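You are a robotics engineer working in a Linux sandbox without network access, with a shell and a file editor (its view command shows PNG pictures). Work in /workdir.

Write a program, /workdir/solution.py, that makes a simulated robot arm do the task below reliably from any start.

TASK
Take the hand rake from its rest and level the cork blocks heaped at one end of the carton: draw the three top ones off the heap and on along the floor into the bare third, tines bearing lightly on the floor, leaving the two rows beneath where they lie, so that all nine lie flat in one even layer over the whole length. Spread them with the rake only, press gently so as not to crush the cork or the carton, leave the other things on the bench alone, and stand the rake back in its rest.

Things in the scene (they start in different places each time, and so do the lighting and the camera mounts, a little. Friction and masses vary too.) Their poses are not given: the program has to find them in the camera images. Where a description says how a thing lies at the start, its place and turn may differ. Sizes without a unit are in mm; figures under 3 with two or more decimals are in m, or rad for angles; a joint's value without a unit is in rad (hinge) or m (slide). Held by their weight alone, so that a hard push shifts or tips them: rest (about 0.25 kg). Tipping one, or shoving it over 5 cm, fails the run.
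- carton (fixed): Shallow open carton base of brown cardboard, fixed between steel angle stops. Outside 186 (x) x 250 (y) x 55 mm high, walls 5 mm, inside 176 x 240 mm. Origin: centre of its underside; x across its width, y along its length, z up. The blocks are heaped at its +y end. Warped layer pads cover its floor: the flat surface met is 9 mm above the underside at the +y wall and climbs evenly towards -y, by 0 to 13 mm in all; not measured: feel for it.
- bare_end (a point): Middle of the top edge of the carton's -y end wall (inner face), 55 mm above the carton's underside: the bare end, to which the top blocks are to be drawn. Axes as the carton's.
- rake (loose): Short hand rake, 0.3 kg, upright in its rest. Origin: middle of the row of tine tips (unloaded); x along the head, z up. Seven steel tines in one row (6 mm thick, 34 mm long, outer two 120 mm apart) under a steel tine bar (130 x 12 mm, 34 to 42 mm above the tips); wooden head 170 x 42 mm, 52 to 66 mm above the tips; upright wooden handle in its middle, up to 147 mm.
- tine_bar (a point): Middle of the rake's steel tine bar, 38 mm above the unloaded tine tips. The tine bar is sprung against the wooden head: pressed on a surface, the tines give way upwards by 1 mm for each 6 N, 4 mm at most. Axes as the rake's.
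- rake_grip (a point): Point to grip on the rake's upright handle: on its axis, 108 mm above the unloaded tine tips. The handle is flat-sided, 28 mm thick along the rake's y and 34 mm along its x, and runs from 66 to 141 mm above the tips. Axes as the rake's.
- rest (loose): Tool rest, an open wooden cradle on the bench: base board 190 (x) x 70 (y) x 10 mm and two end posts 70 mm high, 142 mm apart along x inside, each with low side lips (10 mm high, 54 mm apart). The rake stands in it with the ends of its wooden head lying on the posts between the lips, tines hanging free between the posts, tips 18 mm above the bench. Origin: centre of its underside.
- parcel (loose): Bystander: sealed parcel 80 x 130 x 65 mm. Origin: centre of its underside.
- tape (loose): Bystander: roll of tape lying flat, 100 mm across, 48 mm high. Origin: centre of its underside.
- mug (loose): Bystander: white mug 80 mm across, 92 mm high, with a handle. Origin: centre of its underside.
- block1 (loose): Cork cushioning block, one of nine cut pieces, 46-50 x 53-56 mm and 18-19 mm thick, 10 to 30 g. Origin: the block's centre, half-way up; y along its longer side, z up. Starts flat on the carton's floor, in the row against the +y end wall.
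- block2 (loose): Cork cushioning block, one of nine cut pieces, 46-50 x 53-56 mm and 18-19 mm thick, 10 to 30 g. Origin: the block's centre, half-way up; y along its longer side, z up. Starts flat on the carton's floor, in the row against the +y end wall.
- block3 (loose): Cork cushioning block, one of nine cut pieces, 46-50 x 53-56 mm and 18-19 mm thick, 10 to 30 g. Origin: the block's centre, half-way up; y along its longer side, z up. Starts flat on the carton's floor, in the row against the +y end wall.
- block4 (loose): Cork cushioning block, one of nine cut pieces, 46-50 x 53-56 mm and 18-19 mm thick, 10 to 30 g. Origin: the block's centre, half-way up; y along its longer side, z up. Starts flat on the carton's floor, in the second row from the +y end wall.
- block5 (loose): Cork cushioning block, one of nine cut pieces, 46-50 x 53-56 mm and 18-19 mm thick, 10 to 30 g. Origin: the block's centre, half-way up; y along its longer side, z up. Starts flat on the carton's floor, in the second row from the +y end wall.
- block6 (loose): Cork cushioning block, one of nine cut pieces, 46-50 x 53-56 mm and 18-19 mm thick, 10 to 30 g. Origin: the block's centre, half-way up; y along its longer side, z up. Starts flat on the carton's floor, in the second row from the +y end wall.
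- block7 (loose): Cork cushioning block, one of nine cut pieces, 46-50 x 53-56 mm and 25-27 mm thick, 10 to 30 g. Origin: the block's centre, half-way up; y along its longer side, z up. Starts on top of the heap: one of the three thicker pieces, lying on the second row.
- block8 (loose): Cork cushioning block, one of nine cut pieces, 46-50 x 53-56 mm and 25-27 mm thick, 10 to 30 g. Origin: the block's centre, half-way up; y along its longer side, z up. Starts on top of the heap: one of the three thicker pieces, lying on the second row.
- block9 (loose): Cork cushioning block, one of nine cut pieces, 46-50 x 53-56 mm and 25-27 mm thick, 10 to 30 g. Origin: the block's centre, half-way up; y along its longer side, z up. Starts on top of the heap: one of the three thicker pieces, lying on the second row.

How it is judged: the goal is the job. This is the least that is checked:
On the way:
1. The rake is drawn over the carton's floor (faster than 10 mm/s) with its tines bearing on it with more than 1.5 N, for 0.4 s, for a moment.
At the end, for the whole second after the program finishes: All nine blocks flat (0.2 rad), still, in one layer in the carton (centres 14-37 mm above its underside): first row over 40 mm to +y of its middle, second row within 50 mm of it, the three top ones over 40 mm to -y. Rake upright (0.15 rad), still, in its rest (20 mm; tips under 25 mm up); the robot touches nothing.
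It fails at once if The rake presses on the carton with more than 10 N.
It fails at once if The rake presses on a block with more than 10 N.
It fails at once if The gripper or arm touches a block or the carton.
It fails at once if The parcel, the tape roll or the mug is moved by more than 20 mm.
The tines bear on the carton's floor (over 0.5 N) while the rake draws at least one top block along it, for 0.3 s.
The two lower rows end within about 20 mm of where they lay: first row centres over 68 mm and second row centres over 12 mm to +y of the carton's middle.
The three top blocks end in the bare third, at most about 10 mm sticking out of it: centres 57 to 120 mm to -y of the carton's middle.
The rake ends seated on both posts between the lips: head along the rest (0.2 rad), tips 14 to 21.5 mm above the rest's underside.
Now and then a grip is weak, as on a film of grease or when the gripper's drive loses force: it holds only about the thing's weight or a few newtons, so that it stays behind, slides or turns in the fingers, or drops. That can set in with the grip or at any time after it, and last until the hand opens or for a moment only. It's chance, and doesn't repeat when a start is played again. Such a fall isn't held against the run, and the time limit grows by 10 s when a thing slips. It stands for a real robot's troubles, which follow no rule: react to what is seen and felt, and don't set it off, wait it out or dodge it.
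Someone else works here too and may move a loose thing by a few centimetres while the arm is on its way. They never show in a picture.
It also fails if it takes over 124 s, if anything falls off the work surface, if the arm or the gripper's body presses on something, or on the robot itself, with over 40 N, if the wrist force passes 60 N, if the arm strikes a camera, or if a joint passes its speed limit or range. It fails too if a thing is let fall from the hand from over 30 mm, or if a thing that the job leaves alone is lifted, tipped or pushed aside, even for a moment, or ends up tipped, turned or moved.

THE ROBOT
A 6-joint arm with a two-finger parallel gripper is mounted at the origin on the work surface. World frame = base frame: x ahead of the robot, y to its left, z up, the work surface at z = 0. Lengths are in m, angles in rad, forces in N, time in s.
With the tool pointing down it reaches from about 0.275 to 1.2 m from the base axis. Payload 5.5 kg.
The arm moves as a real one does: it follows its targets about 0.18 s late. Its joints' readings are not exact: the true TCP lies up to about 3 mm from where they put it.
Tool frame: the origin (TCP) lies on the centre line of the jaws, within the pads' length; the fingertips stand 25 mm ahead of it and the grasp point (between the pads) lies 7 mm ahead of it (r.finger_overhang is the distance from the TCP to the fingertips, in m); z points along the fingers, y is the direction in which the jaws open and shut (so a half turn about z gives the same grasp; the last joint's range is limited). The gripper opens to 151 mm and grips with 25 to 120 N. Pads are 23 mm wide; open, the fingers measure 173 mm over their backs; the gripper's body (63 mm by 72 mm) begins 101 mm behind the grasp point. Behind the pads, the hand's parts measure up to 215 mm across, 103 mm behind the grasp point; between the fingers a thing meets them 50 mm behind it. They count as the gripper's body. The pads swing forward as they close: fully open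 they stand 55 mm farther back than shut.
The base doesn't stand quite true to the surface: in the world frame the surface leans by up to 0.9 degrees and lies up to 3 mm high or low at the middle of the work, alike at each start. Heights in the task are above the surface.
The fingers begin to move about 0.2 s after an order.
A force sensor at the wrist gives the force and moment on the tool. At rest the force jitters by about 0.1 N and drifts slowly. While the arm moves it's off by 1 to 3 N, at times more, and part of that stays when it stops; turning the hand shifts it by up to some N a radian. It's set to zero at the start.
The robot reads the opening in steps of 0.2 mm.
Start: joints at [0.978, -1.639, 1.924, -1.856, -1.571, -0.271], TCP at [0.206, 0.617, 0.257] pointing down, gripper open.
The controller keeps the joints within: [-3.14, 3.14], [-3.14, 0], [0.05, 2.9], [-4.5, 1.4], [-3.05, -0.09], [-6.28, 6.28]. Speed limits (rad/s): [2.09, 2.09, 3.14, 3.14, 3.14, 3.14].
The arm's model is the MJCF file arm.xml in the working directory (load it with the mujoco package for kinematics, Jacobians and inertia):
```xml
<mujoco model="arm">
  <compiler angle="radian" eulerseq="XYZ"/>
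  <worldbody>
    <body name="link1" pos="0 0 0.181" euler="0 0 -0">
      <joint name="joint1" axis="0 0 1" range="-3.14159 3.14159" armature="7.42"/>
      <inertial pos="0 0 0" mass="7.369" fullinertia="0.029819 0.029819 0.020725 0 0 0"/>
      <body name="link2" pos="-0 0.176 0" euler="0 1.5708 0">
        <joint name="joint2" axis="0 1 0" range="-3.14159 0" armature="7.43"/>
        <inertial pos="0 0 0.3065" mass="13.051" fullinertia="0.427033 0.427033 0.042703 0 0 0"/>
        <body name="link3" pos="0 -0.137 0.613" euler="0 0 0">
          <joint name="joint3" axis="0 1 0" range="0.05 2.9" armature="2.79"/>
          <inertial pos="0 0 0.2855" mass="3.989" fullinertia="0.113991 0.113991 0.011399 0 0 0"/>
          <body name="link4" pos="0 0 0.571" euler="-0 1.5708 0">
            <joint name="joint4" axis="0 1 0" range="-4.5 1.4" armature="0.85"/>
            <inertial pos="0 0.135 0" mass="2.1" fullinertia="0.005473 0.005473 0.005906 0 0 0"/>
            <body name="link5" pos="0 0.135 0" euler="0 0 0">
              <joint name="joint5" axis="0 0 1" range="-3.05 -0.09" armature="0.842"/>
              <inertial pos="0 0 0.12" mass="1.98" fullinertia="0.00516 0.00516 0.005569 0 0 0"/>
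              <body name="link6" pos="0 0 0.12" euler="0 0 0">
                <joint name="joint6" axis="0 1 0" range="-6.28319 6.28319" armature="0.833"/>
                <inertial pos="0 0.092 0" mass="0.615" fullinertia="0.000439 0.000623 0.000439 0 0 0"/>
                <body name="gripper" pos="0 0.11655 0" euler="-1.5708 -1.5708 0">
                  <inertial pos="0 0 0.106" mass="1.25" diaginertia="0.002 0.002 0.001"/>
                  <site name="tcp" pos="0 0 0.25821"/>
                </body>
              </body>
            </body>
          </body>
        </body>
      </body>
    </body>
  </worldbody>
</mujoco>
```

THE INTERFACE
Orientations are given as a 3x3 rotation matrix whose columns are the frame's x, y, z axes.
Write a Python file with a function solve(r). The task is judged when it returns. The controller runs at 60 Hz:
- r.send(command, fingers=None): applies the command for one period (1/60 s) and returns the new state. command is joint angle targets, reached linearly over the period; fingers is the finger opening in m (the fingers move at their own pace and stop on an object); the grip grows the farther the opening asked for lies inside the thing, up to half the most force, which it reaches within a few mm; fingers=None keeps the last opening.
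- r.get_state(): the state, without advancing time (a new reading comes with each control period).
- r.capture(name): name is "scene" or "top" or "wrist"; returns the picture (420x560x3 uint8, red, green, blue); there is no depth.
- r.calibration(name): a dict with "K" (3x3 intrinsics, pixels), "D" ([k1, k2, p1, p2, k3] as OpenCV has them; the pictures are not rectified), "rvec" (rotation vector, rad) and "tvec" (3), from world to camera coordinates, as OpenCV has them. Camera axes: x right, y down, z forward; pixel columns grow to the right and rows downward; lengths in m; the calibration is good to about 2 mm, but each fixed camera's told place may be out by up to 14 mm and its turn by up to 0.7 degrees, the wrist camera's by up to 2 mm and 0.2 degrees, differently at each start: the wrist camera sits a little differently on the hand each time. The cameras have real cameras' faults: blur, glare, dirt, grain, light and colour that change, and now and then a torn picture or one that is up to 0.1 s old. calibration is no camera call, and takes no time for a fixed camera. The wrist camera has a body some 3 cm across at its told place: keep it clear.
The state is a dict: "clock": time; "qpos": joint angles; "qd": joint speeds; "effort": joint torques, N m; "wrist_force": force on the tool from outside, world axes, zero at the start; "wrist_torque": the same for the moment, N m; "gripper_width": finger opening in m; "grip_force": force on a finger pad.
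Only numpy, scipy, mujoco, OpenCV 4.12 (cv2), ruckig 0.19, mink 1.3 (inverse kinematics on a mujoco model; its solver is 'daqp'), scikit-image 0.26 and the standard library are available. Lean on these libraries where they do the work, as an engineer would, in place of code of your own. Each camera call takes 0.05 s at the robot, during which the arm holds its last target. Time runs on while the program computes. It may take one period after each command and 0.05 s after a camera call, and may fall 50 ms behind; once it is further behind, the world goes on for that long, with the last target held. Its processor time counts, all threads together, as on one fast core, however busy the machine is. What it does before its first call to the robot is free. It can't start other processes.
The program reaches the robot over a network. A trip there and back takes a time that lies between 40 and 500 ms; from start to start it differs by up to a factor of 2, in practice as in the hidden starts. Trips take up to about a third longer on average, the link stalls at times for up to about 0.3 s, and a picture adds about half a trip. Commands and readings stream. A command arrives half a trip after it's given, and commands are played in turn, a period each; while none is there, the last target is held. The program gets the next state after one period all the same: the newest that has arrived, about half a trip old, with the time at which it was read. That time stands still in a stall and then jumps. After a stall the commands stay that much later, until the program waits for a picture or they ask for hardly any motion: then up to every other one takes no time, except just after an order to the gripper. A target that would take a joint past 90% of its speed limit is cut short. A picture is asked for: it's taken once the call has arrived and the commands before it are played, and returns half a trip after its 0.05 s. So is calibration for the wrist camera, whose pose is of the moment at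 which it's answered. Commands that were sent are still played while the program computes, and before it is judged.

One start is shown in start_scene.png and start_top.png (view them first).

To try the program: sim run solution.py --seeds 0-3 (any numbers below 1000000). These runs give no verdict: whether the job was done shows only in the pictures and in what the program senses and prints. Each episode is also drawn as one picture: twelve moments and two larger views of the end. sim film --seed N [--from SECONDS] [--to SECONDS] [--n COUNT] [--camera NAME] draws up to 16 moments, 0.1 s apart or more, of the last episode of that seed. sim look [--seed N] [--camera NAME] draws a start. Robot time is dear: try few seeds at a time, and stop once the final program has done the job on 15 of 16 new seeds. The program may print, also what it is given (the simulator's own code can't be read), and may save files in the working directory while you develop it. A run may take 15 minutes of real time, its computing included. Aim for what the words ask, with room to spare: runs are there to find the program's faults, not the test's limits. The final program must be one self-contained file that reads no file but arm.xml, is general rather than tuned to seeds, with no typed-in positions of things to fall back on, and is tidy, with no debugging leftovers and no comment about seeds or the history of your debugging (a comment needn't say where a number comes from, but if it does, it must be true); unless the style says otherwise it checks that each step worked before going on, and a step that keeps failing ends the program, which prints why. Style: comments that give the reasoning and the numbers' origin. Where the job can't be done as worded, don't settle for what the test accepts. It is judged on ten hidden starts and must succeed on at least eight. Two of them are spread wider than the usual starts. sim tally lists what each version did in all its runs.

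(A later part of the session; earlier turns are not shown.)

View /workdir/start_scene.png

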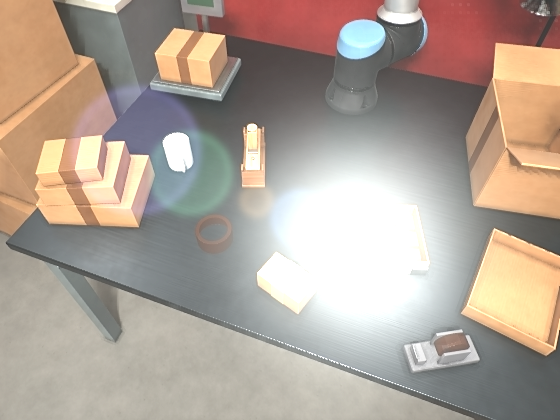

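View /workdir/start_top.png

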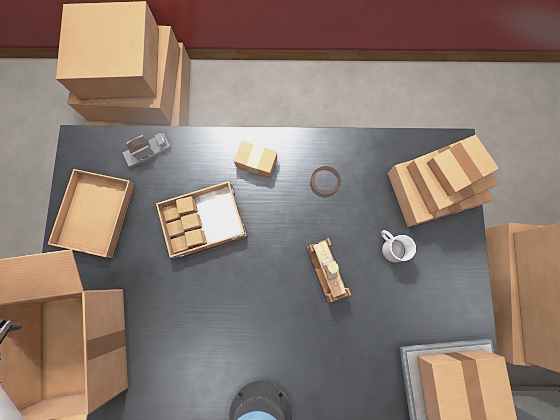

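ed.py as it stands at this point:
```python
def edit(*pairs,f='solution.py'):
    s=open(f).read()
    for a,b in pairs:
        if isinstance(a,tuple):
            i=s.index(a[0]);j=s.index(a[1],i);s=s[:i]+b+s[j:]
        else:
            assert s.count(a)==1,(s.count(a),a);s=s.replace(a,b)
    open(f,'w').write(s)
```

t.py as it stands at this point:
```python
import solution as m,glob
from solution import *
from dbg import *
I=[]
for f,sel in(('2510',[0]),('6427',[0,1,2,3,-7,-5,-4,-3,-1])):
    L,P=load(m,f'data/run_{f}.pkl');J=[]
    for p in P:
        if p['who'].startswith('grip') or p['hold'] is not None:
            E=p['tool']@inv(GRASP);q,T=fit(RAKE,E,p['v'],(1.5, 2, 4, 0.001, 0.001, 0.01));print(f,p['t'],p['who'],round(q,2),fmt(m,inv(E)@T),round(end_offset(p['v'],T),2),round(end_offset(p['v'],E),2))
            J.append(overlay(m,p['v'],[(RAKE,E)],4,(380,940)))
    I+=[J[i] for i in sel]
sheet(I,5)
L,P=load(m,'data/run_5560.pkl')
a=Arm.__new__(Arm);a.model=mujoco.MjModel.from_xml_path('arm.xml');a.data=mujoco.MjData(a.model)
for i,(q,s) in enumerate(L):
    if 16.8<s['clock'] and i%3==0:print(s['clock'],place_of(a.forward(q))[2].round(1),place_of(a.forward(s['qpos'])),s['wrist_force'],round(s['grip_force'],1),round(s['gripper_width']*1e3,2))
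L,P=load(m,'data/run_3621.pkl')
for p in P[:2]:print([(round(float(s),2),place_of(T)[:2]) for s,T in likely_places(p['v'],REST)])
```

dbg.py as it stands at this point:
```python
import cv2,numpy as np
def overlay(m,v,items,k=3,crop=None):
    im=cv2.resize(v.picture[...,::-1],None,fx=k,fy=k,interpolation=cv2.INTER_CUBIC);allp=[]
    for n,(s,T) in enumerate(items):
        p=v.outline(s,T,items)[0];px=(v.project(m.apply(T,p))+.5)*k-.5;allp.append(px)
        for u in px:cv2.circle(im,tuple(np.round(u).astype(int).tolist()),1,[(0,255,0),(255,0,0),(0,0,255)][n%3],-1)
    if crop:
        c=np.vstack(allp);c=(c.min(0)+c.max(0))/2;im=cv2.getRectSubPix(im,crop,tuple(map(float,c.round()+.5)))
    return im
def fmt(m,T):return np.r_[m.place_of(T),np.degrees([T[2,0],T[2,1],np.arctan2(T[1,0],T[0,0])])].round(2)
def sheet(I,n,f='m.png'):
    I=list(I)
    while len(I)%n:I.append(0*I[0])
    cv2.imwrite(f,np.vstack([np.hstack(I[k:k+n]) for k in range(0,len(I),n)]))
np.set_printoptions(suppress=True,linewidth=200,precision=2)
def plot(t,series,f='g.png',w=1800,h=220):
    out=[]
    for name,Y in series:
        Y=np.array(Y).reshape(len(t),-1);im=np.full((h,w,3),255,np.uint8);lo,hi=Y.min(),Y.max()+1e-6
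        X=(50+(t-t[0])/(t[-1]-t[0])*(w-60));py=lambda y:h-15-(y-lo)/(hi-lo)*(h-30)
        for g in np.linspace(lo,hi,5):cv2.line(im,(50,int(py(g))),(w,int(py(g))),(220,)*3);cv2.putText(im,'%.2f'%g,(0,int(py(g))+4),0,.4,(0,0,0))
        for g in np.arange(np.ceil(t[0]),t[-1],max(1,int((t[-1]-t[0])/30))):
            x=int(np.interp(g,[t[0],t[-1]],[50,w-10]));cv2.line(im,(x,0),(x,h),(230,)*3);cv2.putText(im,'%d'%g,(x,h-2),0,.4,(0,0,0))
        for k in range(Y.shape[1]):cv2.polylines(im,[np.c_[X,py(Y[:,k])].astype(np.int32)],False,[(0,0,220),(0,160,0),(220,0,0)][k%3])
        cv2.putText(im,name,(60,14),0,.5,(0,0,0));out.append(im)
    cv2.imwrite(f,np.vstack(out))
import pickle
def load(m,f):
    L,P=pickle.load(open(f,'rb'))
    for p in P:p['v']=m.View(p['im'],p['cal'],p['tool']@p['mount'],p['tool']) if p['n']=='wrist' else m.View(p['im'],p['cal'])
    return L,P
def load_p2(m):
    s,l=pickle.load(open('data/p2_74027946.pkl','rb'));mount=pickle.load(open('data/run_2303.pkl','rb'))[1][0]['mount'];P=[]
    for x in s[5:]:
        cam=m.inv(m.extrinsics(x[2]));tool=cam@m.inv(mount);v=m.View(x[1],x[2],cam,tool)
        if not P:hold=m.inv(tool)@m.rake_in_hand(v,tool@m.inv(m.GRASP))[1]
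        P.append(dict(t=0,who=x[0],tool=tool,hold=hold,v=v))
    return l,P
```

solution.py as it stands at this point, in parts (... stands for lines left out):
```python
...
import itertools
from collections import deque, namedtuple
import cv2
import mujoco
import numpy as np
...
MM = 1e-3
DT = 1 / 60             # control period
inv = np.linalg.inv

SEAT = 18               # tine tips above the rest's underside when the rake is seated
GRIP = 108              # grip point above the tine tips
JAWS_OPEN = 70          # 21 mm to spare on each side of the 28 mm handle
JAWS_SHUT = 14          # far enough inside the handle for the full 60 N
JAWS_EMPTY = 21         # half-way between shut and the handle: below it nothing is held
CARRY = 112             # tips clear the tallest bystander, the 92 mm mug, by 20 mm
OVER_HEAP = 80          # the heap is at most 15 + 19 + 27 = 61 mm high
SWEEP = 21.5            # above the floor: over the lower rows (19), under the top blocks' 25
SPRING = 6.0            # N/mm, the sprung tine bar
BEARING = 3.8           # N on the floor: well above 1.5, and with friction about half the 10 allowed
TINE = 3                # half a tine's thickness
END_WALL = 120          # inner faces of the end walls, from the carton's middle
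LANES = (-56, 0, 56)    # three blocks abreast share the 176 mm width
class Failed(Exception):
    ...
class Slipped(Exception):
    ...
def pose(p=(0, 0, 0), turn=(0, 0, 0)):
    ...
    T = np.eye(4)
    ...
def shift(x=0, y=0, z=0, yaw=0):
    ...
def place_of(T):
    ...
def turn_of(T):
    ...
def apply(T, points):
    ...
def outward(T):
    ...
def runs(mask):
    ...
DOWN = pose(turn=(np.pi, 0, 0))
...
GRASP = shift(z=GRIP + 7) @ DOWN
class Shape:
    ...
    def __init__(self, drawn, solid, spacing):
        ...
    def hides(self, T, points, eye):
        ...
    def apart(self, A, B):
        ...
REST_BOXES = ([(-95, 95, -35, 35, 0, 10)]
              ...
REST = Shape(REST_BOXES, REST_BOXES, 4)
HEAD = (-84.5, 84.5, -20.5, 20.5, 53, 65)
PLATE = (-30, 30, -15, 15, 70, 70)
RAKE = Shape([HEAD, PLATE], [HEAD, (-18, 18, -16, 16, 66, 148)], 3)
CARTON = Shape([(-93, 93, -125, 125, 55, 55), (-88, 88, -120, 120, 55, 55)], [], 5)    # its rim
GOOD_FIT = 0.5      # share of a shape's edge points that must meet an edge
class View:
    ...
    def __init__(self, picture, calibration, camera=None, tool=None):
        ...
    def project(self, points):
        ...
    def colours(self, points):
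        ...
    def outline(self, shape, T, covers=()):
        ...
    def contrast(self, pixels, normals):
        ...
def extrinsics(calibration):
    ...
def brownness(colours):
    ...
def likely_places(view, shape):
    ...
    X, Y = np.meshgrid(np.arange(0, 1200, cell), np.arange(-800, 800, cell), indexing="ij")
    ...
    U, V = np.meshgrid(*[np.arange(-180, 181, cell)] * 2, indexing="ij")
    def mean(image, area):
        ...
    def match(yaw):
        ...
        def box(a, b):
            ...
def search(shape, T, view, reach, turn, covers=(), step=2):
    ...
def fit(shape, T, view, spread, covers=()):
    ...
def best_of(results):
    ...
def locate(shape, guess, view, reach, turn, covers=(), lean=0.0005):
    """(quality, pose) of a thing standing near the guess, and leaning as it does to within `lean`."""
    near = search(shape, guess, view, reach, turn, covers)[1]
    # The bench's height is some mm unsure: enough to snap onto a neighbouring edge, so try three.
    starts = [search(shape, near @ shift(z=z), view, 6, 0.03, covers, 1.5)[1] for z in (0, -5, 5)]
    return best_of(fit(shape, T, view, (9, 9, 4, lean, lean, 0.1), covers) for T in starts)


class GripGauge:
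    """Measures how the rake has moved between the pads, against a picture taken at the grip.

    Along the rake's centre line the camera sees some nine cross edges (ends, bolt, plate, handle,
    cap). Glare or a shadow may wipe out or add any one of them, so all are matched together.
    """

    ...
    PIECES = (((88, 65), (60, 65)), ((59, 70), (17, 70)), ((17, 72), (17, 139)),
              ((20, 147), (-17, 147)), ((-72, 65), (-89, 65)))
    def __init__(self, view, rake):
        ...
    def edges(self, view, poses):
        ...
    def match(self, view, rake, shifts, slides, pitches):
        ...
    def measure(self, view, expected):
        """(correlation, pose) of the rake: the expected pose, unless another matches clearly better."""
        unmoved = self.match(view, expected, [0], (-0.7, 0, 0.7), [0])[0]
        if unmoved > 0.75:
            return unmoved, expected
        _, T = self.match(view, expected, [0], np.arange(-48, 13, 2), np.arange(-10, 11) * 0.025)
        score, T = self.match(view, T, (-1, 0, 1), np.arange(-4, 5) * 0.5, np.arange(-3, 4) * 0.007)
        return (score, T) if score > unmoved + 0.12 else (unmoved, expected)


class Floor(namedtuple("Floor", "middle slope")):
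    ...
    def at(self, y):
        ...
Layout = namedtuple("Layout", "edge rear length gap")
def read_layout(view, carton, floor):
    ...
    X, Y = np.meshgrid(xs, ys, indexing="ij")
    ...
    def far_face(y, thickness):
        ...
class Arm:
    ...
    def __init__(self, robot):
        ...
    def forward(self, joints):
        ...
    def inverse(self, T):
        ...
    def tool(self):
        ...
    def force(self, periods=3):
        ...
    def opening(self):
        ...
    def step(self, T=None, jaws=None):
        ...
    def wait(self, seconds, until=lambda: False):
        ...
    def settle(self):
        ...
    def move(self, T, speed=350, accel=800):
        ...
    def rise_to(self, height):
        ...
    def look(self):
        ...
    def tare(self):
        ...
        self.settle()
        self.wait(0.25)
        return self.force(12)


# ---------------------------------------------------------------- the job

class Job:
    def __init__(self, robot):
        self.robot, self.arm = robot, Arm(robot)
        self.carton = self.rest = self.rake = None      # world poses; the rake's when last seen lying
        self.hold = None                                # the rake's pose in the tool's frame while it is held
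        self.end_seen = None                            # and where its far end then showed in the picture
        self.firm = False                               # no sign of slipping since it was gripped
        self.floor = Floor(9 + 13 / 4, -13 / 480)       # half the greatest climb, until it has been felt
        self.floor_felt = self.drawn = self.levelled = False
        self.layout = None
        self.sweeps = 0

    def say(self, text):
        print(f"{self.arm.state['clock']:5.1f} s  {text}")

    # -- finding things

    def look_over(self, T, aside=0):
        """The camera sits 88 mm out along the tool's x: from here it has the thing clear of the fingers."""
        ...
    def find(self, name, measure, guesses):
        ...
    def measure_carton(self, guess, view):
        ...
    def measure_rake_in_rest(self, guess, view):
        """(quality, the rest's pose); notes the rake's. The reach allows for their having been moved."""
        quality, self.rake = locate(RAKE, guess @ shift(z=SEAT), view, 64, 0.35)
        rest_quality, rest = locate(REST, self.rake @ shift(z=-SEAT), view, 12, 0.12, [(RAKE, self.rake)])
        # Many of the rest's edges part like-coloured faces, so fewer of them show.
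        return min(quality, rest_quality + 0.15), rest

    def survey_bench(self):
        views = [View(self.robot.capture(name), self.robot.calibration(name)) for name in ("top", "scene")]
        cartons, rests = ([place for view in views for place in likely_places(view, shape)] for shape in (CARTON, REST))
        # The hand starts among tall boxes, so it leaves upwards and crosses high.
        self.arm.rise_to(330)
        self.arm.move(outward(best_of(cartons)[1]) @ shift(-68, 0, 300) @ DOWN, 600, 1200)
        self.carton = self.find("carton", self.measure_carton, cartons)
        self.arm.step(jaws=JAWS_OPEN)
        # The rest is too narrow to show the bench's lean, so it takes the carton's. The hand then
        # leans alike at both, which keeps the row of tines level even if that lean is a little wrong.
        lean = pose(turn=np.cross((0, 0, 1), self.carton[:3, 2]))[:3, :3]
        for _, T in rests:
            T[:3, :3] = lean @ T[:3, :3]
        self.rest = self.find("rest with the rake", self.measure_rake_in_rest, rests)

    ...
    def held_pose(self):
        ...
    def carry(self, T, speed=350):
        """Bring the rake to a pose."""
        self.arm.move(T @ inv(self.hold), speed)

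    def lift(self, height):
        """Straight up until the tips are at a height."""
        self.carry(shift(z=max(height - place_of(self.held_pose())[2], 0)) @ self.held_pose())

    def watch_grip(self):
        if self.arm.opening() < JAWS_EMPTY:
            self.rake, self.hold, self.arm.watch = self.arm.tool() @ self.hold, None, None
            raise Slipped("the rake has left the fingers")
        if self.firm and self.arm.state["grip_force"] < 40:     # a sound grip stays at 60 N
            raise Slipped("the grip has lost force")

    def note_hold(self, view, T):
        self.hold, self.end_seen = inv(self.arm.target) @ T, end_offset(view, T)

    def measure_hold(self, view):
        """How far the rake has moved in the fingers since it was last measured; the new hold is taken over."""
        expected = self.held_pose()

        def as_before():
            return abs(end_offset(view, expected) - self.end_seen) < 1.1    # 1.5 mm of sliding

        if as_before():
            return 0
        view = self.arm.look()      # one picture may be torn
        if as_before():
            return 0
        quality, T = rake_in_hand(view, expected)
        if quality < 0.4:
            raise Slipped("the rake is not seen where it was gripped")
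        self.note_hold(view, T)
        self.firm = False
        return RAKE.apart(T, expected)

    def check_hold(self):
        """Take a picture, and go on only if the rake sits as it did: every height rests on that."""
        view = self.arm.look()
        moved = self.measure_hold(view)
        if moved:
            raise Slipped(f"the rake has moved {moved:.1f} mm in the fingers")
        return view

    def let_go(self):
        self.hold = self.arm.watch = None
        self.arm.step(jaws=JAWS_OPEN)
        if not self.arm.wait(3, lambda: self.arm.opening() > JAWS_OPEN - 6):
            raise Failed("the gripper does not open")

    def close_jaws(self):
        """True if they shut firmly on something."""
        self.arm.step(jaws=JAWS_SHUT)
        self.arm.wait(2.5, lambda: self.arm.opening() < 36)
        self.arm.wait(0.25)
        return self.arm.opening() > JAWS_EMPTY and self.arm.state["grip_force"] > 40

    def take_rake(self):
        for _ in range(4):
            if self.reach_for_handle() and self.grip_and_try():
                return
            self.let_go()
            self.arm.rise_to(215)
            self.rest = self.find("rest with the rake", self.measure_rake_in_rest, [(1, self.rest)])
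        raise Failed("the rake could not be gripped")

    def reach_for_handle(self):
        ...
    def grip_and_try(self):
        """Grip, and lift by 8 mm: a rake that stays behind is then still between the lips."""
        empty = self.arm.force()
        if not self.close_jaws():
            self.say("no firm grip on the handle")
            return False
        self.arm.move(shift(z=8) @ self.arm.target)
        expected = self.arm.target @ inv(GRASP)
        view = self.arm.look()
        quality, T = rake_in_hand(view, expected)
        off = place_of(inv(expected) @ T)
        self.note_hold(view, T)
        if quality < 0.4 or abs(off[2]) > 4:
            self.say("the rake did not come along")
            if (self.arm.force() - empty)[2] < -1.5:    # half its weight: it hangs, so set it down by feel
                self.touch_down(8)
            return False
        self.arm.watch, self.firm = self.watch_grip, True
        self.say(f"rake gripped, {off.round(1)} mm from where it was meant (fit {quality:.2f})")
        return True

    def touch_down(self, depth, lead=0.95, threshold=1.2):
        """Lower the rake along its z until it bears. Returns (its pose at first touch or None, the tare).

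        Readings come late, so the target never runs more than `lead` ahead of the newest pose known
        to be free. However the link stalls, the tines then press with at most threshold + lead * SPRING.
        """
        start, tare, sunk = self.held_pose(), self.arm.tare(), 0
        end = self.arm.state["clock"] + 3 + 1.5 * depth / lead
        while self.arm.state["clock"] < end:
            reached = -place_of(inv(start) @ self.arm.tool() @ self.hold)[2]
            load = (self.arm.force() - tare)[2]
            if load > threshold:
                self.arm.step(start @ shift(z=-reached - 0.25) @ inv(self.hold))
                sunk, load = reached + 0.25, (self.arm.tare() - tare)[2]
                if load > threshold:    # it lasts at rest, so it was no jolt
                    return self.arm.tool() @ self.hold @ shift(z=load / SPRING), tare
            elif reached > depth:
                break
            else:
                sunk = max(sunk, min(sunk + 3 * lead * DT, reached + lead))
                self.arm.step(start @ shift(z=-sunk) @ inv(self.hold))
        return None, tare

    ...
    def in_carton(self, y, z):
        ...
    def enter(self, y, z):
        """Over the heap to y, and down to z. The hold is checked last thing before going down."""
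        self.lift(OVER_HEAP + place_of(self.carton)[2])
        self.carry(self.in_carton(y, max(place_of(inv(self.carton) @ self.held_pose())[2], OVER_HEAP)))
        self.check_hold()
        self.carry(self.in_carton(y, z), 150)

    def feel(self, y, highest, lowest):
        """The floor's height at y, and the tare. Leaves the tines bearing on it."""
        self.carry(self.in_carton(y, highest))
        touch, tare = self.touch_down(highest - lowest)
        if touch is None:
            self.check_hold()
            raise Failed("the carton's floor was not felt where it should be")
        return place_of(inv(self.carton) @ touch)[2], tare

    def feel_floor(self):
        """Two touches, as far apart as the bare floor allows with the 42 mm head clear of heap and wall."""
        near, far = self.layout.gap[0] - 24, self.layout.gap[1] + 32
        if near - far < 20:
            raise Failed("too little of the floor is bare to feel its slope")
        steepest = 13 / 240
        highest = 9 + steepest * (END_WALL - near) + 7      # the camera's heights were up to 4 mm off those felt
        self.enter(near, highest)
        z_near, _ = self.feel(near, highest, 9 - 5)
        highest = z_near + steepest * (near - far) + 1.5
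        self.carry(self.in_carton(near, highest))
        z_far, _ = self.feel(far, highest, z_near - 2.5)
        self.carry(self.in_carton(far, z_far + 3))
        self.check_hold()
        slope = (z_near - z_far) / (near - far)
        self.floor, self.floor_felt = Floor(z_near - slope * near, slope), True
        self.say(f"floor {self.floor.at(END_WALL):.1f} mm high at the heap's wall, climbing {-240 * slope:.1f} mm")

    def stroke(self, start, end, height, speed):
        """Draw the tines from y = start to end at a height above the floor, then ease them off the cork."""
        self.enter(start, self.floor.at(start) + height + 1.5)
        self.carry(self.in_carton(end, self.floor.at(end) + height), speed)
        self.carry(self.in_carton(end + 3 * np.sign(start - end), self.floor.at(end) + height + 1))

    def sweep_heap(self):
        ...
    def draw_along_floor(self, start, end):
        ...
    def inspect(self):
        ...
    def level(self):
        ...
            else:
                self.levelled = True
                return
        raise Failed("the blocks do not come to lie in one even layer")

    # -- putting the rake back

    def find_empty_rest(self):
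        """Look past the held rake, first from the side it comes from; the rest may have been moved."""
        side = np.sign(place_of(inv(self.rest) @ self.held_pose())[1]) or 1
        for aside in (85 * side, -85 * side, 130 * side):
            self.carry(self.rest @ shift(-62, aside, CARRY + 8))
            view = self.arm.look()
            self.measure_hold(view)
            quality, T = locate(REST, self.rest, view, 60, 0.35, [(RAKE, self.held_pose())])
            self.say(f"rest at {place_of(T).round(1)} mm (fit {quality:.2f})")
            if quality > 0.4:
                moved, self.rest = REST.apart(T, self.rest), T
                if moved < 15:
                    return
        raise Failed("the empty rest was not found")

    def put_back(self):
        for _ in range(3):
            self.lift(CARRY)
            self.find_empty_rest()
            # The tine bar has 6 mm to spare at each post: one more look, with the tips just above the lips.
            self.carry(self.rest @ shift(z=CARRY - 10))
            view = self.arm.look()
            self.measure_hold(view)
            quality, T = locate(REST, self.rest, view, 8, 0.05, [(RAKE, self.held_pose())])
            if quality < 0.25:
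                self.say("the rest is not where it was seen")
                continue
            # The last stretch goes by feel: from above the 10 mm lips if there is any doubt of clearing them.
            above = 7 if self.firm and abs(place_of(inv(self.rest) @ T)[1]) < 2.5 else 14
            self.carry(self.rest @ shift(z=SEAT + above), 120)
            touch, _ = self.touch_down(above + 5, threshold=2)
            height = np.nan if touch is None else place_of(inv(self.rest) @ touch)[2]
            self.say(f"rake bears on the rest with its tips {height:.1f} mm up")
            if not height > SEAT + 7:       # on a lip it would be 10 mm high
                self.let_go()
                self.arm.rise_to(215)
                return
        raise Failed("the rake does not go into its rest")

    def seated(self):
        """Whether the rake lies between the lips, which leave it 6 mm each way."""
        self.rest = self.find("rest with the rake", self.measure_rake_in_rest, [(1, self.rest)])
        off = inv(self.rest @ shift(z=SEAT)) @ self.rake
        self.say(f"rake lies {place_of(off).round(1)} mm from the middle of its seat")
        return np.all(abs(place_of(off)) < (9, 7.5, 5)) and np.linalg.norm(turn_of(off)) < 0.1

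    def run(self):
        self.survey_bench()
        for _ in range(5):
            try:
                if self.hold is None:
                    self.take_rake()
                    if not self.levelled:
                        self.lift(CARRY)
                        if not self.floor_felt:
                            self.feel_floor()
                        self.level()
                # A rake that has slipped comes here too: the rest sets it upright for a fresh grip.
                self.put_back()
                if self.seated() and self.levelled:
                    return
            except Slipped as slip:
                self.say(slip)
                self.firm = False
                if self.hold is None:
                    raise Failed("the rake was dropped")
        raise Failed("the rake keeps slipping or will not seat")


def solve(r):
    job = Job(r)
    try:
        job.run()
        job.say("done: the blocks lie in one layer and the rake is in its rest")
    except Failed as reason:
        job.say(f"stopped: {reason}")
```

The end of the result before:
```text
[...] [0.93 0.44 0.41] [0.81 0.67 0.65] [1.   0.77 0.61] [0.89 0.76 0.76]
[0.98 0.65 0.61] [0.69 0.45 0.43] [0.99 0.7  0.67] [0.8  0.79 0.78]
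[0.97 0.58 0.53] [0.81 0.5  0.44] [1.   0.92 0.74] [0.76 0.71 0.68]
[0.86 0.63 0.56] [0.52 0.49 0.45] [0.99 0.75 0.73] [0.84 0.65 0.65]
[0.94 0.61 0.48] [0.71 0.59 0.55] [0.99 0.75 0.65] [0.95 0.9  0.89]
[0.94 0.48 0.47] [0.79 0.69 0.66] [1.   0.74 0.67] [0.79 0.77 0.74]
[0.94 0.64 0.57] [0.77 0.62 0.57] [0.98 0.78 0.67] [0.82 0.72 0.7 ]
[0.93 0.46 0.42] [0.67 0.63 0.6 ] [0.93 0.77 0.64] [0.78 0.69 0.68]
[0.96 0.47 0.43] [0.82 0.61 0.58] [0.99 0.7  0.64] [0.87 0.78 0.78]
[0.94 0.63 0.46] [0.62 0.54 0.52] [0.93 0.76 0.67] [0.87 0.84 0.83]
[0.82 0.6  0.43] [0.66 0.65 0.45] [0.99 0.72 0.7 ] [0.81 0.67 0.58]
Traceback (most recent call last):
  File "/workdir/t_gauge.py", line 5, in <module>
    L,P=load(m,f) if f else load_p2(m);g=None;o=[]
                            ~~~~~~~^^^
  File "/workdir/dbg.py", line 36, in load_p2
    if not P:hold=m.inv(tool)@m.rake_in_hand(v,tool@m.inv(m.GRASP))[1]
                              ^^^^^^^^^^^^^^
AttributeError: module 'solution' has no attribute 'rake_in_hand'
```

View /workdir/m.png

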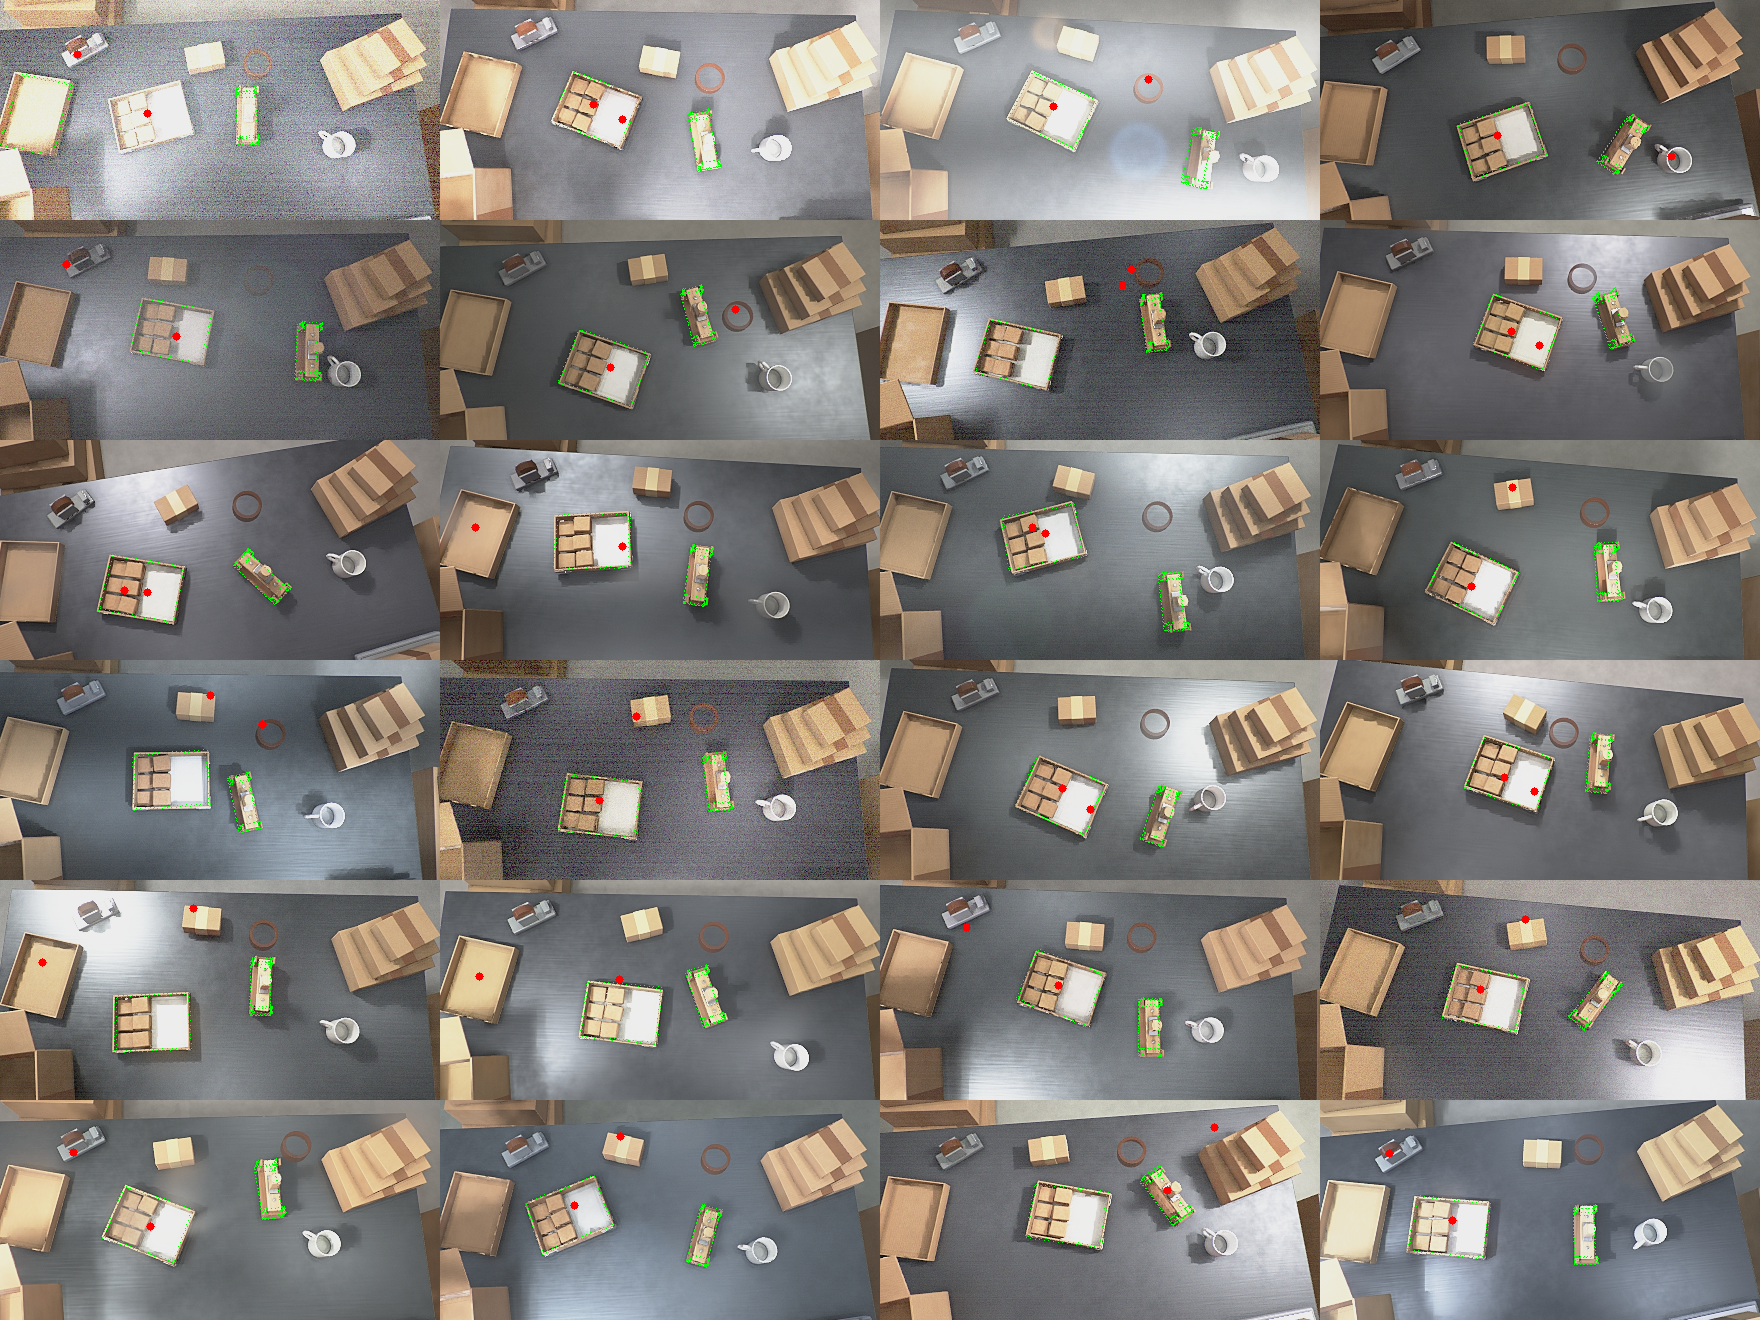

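```bash
cd /workdir; python - <<'E'
from ed import edit
edit(('''        if unmoved > 0.75:
            return unmoved, expected
''',''),
("if score > unmoved + 0.12","if score > unmoved + 0.1"),
('''class GripGauge:''','''def still_there(shape, T, view, covers=()):
    """Whether a thing matches about as well at T as anywhere within 5 cm. Glare lowers both alike."""
    return search(shape, T, view, 3, 0, covers, 1)[0] > 0.9 * search(shape, T, view, 50, 0.1, covers)[0]


class GripGauge:'''),
(('class Job:','    def say'),'''class Job:
    def __init__(self, robot):
        self.robot, self.arm = robot, Arm(robot)
        self.carton = self.rest = self.rake = None      # world poses; the rake's when last out of the hand
        self.hold = self.gauge = None                   # the rake's pose in the tool's frame while it is held
        self.firm = False                               # no sign of slipping since it was gripped
        self.floor = Floor(9 + 13 / 4, -13 / 480)       # half the greatest climb, until it has been felt
        self.layout = None                              # of the blocks, while no stroke has changed it
        self.landing = None                             # (y, z) in the carton down to which the way is clear
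        self.floor_felt = self.drawn = self.levelled = False
        self.sweeps = 0

'''),
('''        # Many of the rest's edges''','''        # A corner of a box can fit these edges tolerably too, but has no bare bench on both sides.
        beside = np.array([[(x, y, 0) for x in range(-90, 91, 6)] for y in (-62, 62)]) * MM
        if (brownness(view.colours(apply(rest, beside))) > 0.2).mean(1).max() > 0.7:
            return 0, rest
        # Many of the rest's edges'''),
(('''        views = [View(''','''        # The hand starts'''),'''        top, scene = (View(self.robot.capture(name), self.robot.calibration(name)) for name in ("top", "scene"))
        cartons = likely_places(top, CARTON) + likely_places(scene, CARTON)
        rests = likely_places(top, REST)    # the slanting scene camera smears out so tall a thing
'''),
(('    def watch_grip','    def close_jaws'),'''    def watch_grip(self):
        if self.arm.opening() < JAWS_EMPTY:
            self.rake, self.hold, self.arm.watch = self.arm.tool() @ self.hold, None, None
            raise Slipped("the rake has left the fingers")
        if self.firm and self.arm.state["grip_force"] < FIRM:
            self.firm = False
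            # Near a support, stop at once. High up, a jerk would only shake it loose: finish the move.
            if place_of(self.held_pose())[2] < OVER_HEAP - 10:
                raise Slipped("the grip has lost force")

    def measure_hold(self, view):
        """Take over any change of the rake's place in the fingers."""
        expected = self.held_pose()
        score, T = self.gauge.measure(view, expected)
        if score < 0.35 or (self.firm and RAKE.apart(T, expected) > 0):     # one picture may be torn
            score, T = self.gauge.measure(self.arm.look(), expected)
        if score < 0.35:
            self.say("the rake is not seen as it was gripped")
            self.firm = False
        elif RAKE.apart(T, expected) > 0:
            moved = inv(expected) @ T
            self.say(f"the rake has slid {place_of(moved)[2]:.1f} mm and turned {turn_of(moved)[1]:.3f} rad")
            self.hold = self.hold @ moved
            # Bearing on one outer tine can turn it level even in a sound grip, by a mm or two.
            self.firm = self.firm and RAKE.apart(T, expected) < 3

    def check_hold(self):
        """Take a picture, and go on only if the rake is held firmly: every height rests on that."""
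        view = self.arm.look()
        self.measure_hold(view)
        if not self.firm:
            raise Slipped("the grip is not to be trusted")
        return view

    def let_go(self, opening=JAWS_OPEN):
        self.hold = self.arm.watch = None
        self.arm.step(jaws=opening)
        if not self.arm.wait(3, lambda: self.arm.opening() > opening - 2):
            raise Failed("the gripper does not open")

'''),
('''self.arm.state["grip_force"] > 40''','''self.arm.state["grip_force"] > FIRM'''),
("CARRY = 112 ","FIRM = 45               # N on a pad: a sound grip reads 60, a failing one was seen to read 25\nCARRY = 112 "),
(('    def take_rake','    def touch_down'),'''    def find_rake_in_rest(self):
        self.let_go()
        self.arm.rise_to(215)       # fingertips 25 mm above the handle
        self.rest = self.find("rest with the rake", self.measure_rake_in_rest, [(1, self.rest)])

    def take_rake(self):
        for _ in range(4):
            if self.reach_for_handle() and self.grip():
                return
            self.find_rake_in_rest()
        raise Failed("the rake could not be gripped")

    def reach_for_handle(self):
        """Look again with the fingertips just above the handle, and around it: it may have been moved."""
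        for above in (70, 0):
            self.arm.move(self.rake @ shift(z=above) @ GRASP)
            if not still_there(RAKE, self.rake, self.arm.look()):
                self.say("the rake is not where it was seen")
                return False
        return True

    def grip(self):
        if not self.close_jaws():
            self.say("no firm grip on the handle")
            return False
        # Closing centres the rake in y and changes nothing else. Its y is taken as the camera sees
        # it, so that the error of the camera's mount cancels against the carton's and the rest's.
        view = self.arm.look()
        _, T = fit(RAKE, self.rake, view, (0.001, 2, 0.001, 1e-5, 1e-5, 1e-5))
        self.hold, self.gauge = inv(self.arm.target) @ T, GripGauge(view, T)
        self.arm.watch, self.firm = self.watch_grip, True
        # See that it comes along while it is still between the 10 mm lips.
        self.carry(shift(z=8) @ T)
        self.check_hold()
        self.say("rake taken")
        return True

'''),
('''        self.check_hold()
        self.carry(self.in_carton(y, z), 150)
''','''        self.landing = (y, z + 4) if z < self.floor.at(y) + 15 else self.landing
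        self.check_hold()
        self.carry(self.in_carton(y, z), 150)

    def regrip_in_carton(self):
        """Stand the rake on its tines, ease the fingers just enough that it cannot topple, and grip anew."""
        self.lift(0)
        if place_of(inv(self.carton) @ self.held_pose())[2] > 45:
            y, z = self.landing
            self.lift(OVER_HEAP - 10 + place_of(self.carton)[2])
            self.carry(self.in_carton(y, place_of(inv(self.carton) @ self.held_pose())[2]))
            self.carry(self.in_carton(y, z), 150)
        borne = (self.arm.tare() - self.hanging)[2] > 1.2
        if not borne and self.touch_down(place_of(inv(self.carton) @ self.held_pose())[2])[0] is None:
            raise Failed("nothing was felt to stand the slipping rake on")
        self.measure_hold(self.arm.look())
        rake = self.held_pose()
        for opening in (38, 44, 50):
            self.let_go(opening)
            self.arm.move(rake @ inv(self.first_hold))
            self.arm.settle()
            if self.close_jaws():
                self.hold, self.arm.watch = self.first_hold, self.watch_grip
                self.carry(shift(z=4) @ self.held_pose())
                self.measure_hold(self.arm.look())
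                self.firm = True
                self.say("rake gripped anew")
                return
        raise Failed("the rake could not be gripped anew")
'''),
("        self.lift(0)\n",""),
("        self.landing = (y, z + 4) if z < self.floor.at(y) + 15 else self.landing\n",""),
("        self.enter(near, highest)\n","        self.landing = (near, highest)\n        self.enter(near, highest)\n"),
('''        self.say(f"floor {''','''        self.landing = (near, z_near + 5)
        self.say(f"floor {'''),
('''        self.carry(self.in_carton(end + 3 * np.sign(start - end), self.floor.at(end) + height + 1))
''','''        end += 3 * np.sign(start - end)
        self.landing = (end, self.floor.at(end) + 5)
        self.carry(self.in_carton(end, self.floor.at(end) + height + 1))
'''),
('''        self.arm.watch, self.firm = self.watch_grip, True
        # See''','''        self.first_hold, self.arm.watch, self.firm = self.hold, self.watch_grip, True
        # See'''),
('''            raise Slipped("the grip is not to be trusted")
''','''            raise Slipped("the grip is not to be trusted")
        self.hanging = self.arm.force()
'''),
('''        self.hold = self.gauge = None                   # the rake's pose in the tool's frame while it is held
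''','''        self.hold = None                                # the rake's pose in the tool's frame while it is held
        self.first_hold = self.gauge = None             # that pose, and how it looked, when taken from the rest
        self.hanging = np.zeros(3)                      # the force reading with the rake hanging free
'''),
(('    def find_empty_rest','def solve'),'''    def find_empty_rest(self):
        """Look at the rest past the held rake."""
        for aside in (85, -85, 130, -130):
            self.carry(self.rest @ shift(-62, aside, CARRY + 8))
            quality, T = locate(REST, self.rest, self.arm.look(), 64, 0.35, [(RAKE, self.held_pose())])
            if quality > 0.4:
                moved, self.rest = REST.apart(T, self.rest), T
                if moved < 15 or quality > 0.6:
                    self.say(f"rest at {place_of(T).round(1)} mm (fit {quality:.2f})")
                    return
        raise Failed("the empty rest was not found")

    def put_back(self):
        """The tine bar has only 6 mm to spare at each post, so the rest is checked from just above it."""
        self.lift(CARRY)
        for looked_afresh in (False, True):
            self.carry(self.rest @ shift(z=CARRY))
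            view = self.arm.look()
            self.measure_hold(view)
            sure = still_there(REST, self.rest, view, [(RAKE, self.held_pose())])
            if sure or looked_afresh:
                break
            self.say("the rest is not where it was seen")
            self.find_empty_rest()
        self.seat(sure and self.firm)

    def seat(self, sure):
        """Lower the rake into the rest. The last stretch goes by feel, from above the lips if not sure."""
        for _ in range(3):
            height = place_of(inv(self.rest) @ self.held_pose())[2]
            start = SEAT + (6 if sure else 13)
            if height > start:
                self.carry(self.rest @ shift(z=height))
                self.carry(self.rest @ shift(z=start), 120)
            touch, _ = self.touch_down(min(height, start) - SEAT + 6, threshold=2)
            # A very weak grip just slides without a touch; on a lip the rake would bear 10 mm high.
            if touch is None or place_of(inv(self.rest) @ touch)[2] < SEAT + 7.5:
                self.let_go()
                return
            self.say("the rake bears on something above its seat")
            self.lift(CARRY)
            self.measure_hold(self.arm.look())
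            self.find_empty_rest()
            sure = False
        raise Failed("the rake does not go into its rest")

    def seated(self):
        """Whether the rake lies on the posts between the lips, which leave it 6 mm each way."""
        self.find_rake_in_rest()
        off = inv(self.rest @ shift(z=SEAT)) @ self.rake
        self.say(f"rake lies {place_of(off).round(1)} mm from the middle of its seat")
        return np.all(abs(place_of(off)) < (9, 7.5, 7)) and np.linalg.norm(turn_of(off)) < 0.1

    # -- the whole job

    def secure(self):
        """Set a slipping rake down on the nearest support, where the grip can be renewed."""
        if np.hypot(*place_of(inv(self.rest) @ self.held_pose())[:2]) < 25:
            self.measure_hold(self.arm.look())
            self.seat(sure=False)
        elif self.levelled:
            self.put_back()
        else:
            self.measure_hold(self.arm.look())
            self.regrip_in_carton()

    def run(self):
        self.survey_bench()
        slipped = False
        for _ in range(6):
            try:
                if slipped and self.hold is not None:
                    self.secure()
                if slipped and self.hold is None and self.seated() and self.levelled:
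                    return
                slipped = False
                if self.hold is None:
                    self.take_rake()
                    self.lift(CARRY)
                if not self.floor_felt:
                    self.feel_floor()
                if not self.levelled:
                    self.level()
                self.put_back()
                if self.seated():
                    return
            except Slipped as slip:
                self.say(slip)
                slipped = True
        raise Failed("the rake keeps slipping or will not seat")


'''))
edit(("hold=m.inv(tool)@m.rake_in_hand(v,tool@m.inv(m.GRASP))[1]","hold=m.inv(m.GRASP)"),f='dbg.py')
E
cat > t.py <<'E'
import solution as m,glob,time
from solution import *
from dbg import *
rng=np.random.default_rng(0)
for f in sorted(glob.glob('data/run*'))+[0]:
    L,P=load(m,f) if f else load_p2(m);g=None;o=[];r=[];e=[]
    for p in P:
        E=p['tool']@inv(GRASP);v=p['v']
        def ratio(sh,T,cv=()):
            return '/'.join('%.2f'%(search(sh,U,v,3,0,cv,1)[0]/search(sh,U,v,50,.1,cv)[0]) for U in(T,T@shift(12),T@shift(0,12),T@shift(-30,5)))
        if p['who'].startswith('reach'):r.append('K'+ratio(RAKE,p['rake']))
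        if p['who'].startswith('put_back'):r.append('S'+ratio(REST,p['rest'],[(RAKE,E)]))
        if p['who'].startswith(('grip','held')):g=GripGauge(v,E)
        elif p['hold'] is not None:
            t=time.time();q,T=g.measure(v,E);o.append(T is not E);dt=time.time()-t
            for z,a in((3,0),(5,0),(0,.04),(15,.1)):
                X=E@shift(z=GRIP+z)@pose(turn=(0,a,0))@shift(z=-GRIP);e.append(RAKE.apart(g.measure(v,X)[1],E))
    print(f,'alarms',sum(o),len(o),round(dt,3));print(' ',*r)
    if e:e=np.reshape(e,(-1,4));print('  err',np.median(e,0),e.max(0))
E
python t.py
```

```text
data/run_2303.pkl alarms 0 9 0.163
  K1.00/0.71/0.66/0.48 K1.00/0.70/0.59/0.46 S1.05/0.91/0.49/0.74
  err [ 0.    0.    0.4  11.67] [ 0.5   0.5   0.86 16.43]
data/run_2510.pkl alarms 0 0 0.163
  K1.00/0.84/0.64/0.54 K1.00/0.83/0.52/0.48 K1.01/0.84/0.65/0.53 K1.00/0.86/0.51/0.49 K1.01/0.83/0.65/0.53 K1.00/0.86/0.50/0.49 K1.01/0.83/0.65/0.53 K1.00/0.84/0.49/0.50
data/run_3234.pkl alarms 0 16 0.138
  K1.00/0.73/0.59/0.47 K1.02/0.73/0.59/0.54 S1.06/0.76/0.52/0.82 K1.00/0.71/0.61/0.46 K1.00/0.72/0.60/0.56 S1.07/0.76/0.53/0.84
  err [2.51 1.64 0.69 3.15] [ 3.85  3.85 11.79  9.49]
data/run_3621.pkl alarms 0 0 0.138
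  K0.98/0.63/0.91/0.42 K1.03/0.68/0.91/0.44 K1.00/0.84/0.82/0.58 K1.01/0.69/0.89/0.44 K0.91/0.85/0.76/0.60 K1.03/0.68/0.91/0.45 K1.00/0.93/0.83/0.58
data/run_5560.pkl alarms 0 0 0.138
  K1.01/0.67/0.66/0.48 K1.00/0.62/0.62/0.39
data/run_6427.pkl alarms 3 20 0.142
  K1.04/0.82/0.75/0.50 K1.08/0.78/0.66/0.55 S1.01/0.88/0.68/0.72 S1.01/0.85/0.70/0.73 K1.03/0.80/0.70/0.51 K1.09/0.84/0.65/0.59
  err [3.   0.   0.3  9.54] [ 6.54  6.54  6.91 18.09]
0 alarms 0 7 0.145
 
  err [0.   0.   0.86 3.07] [3.16 3.16 1.75 3.07]
```

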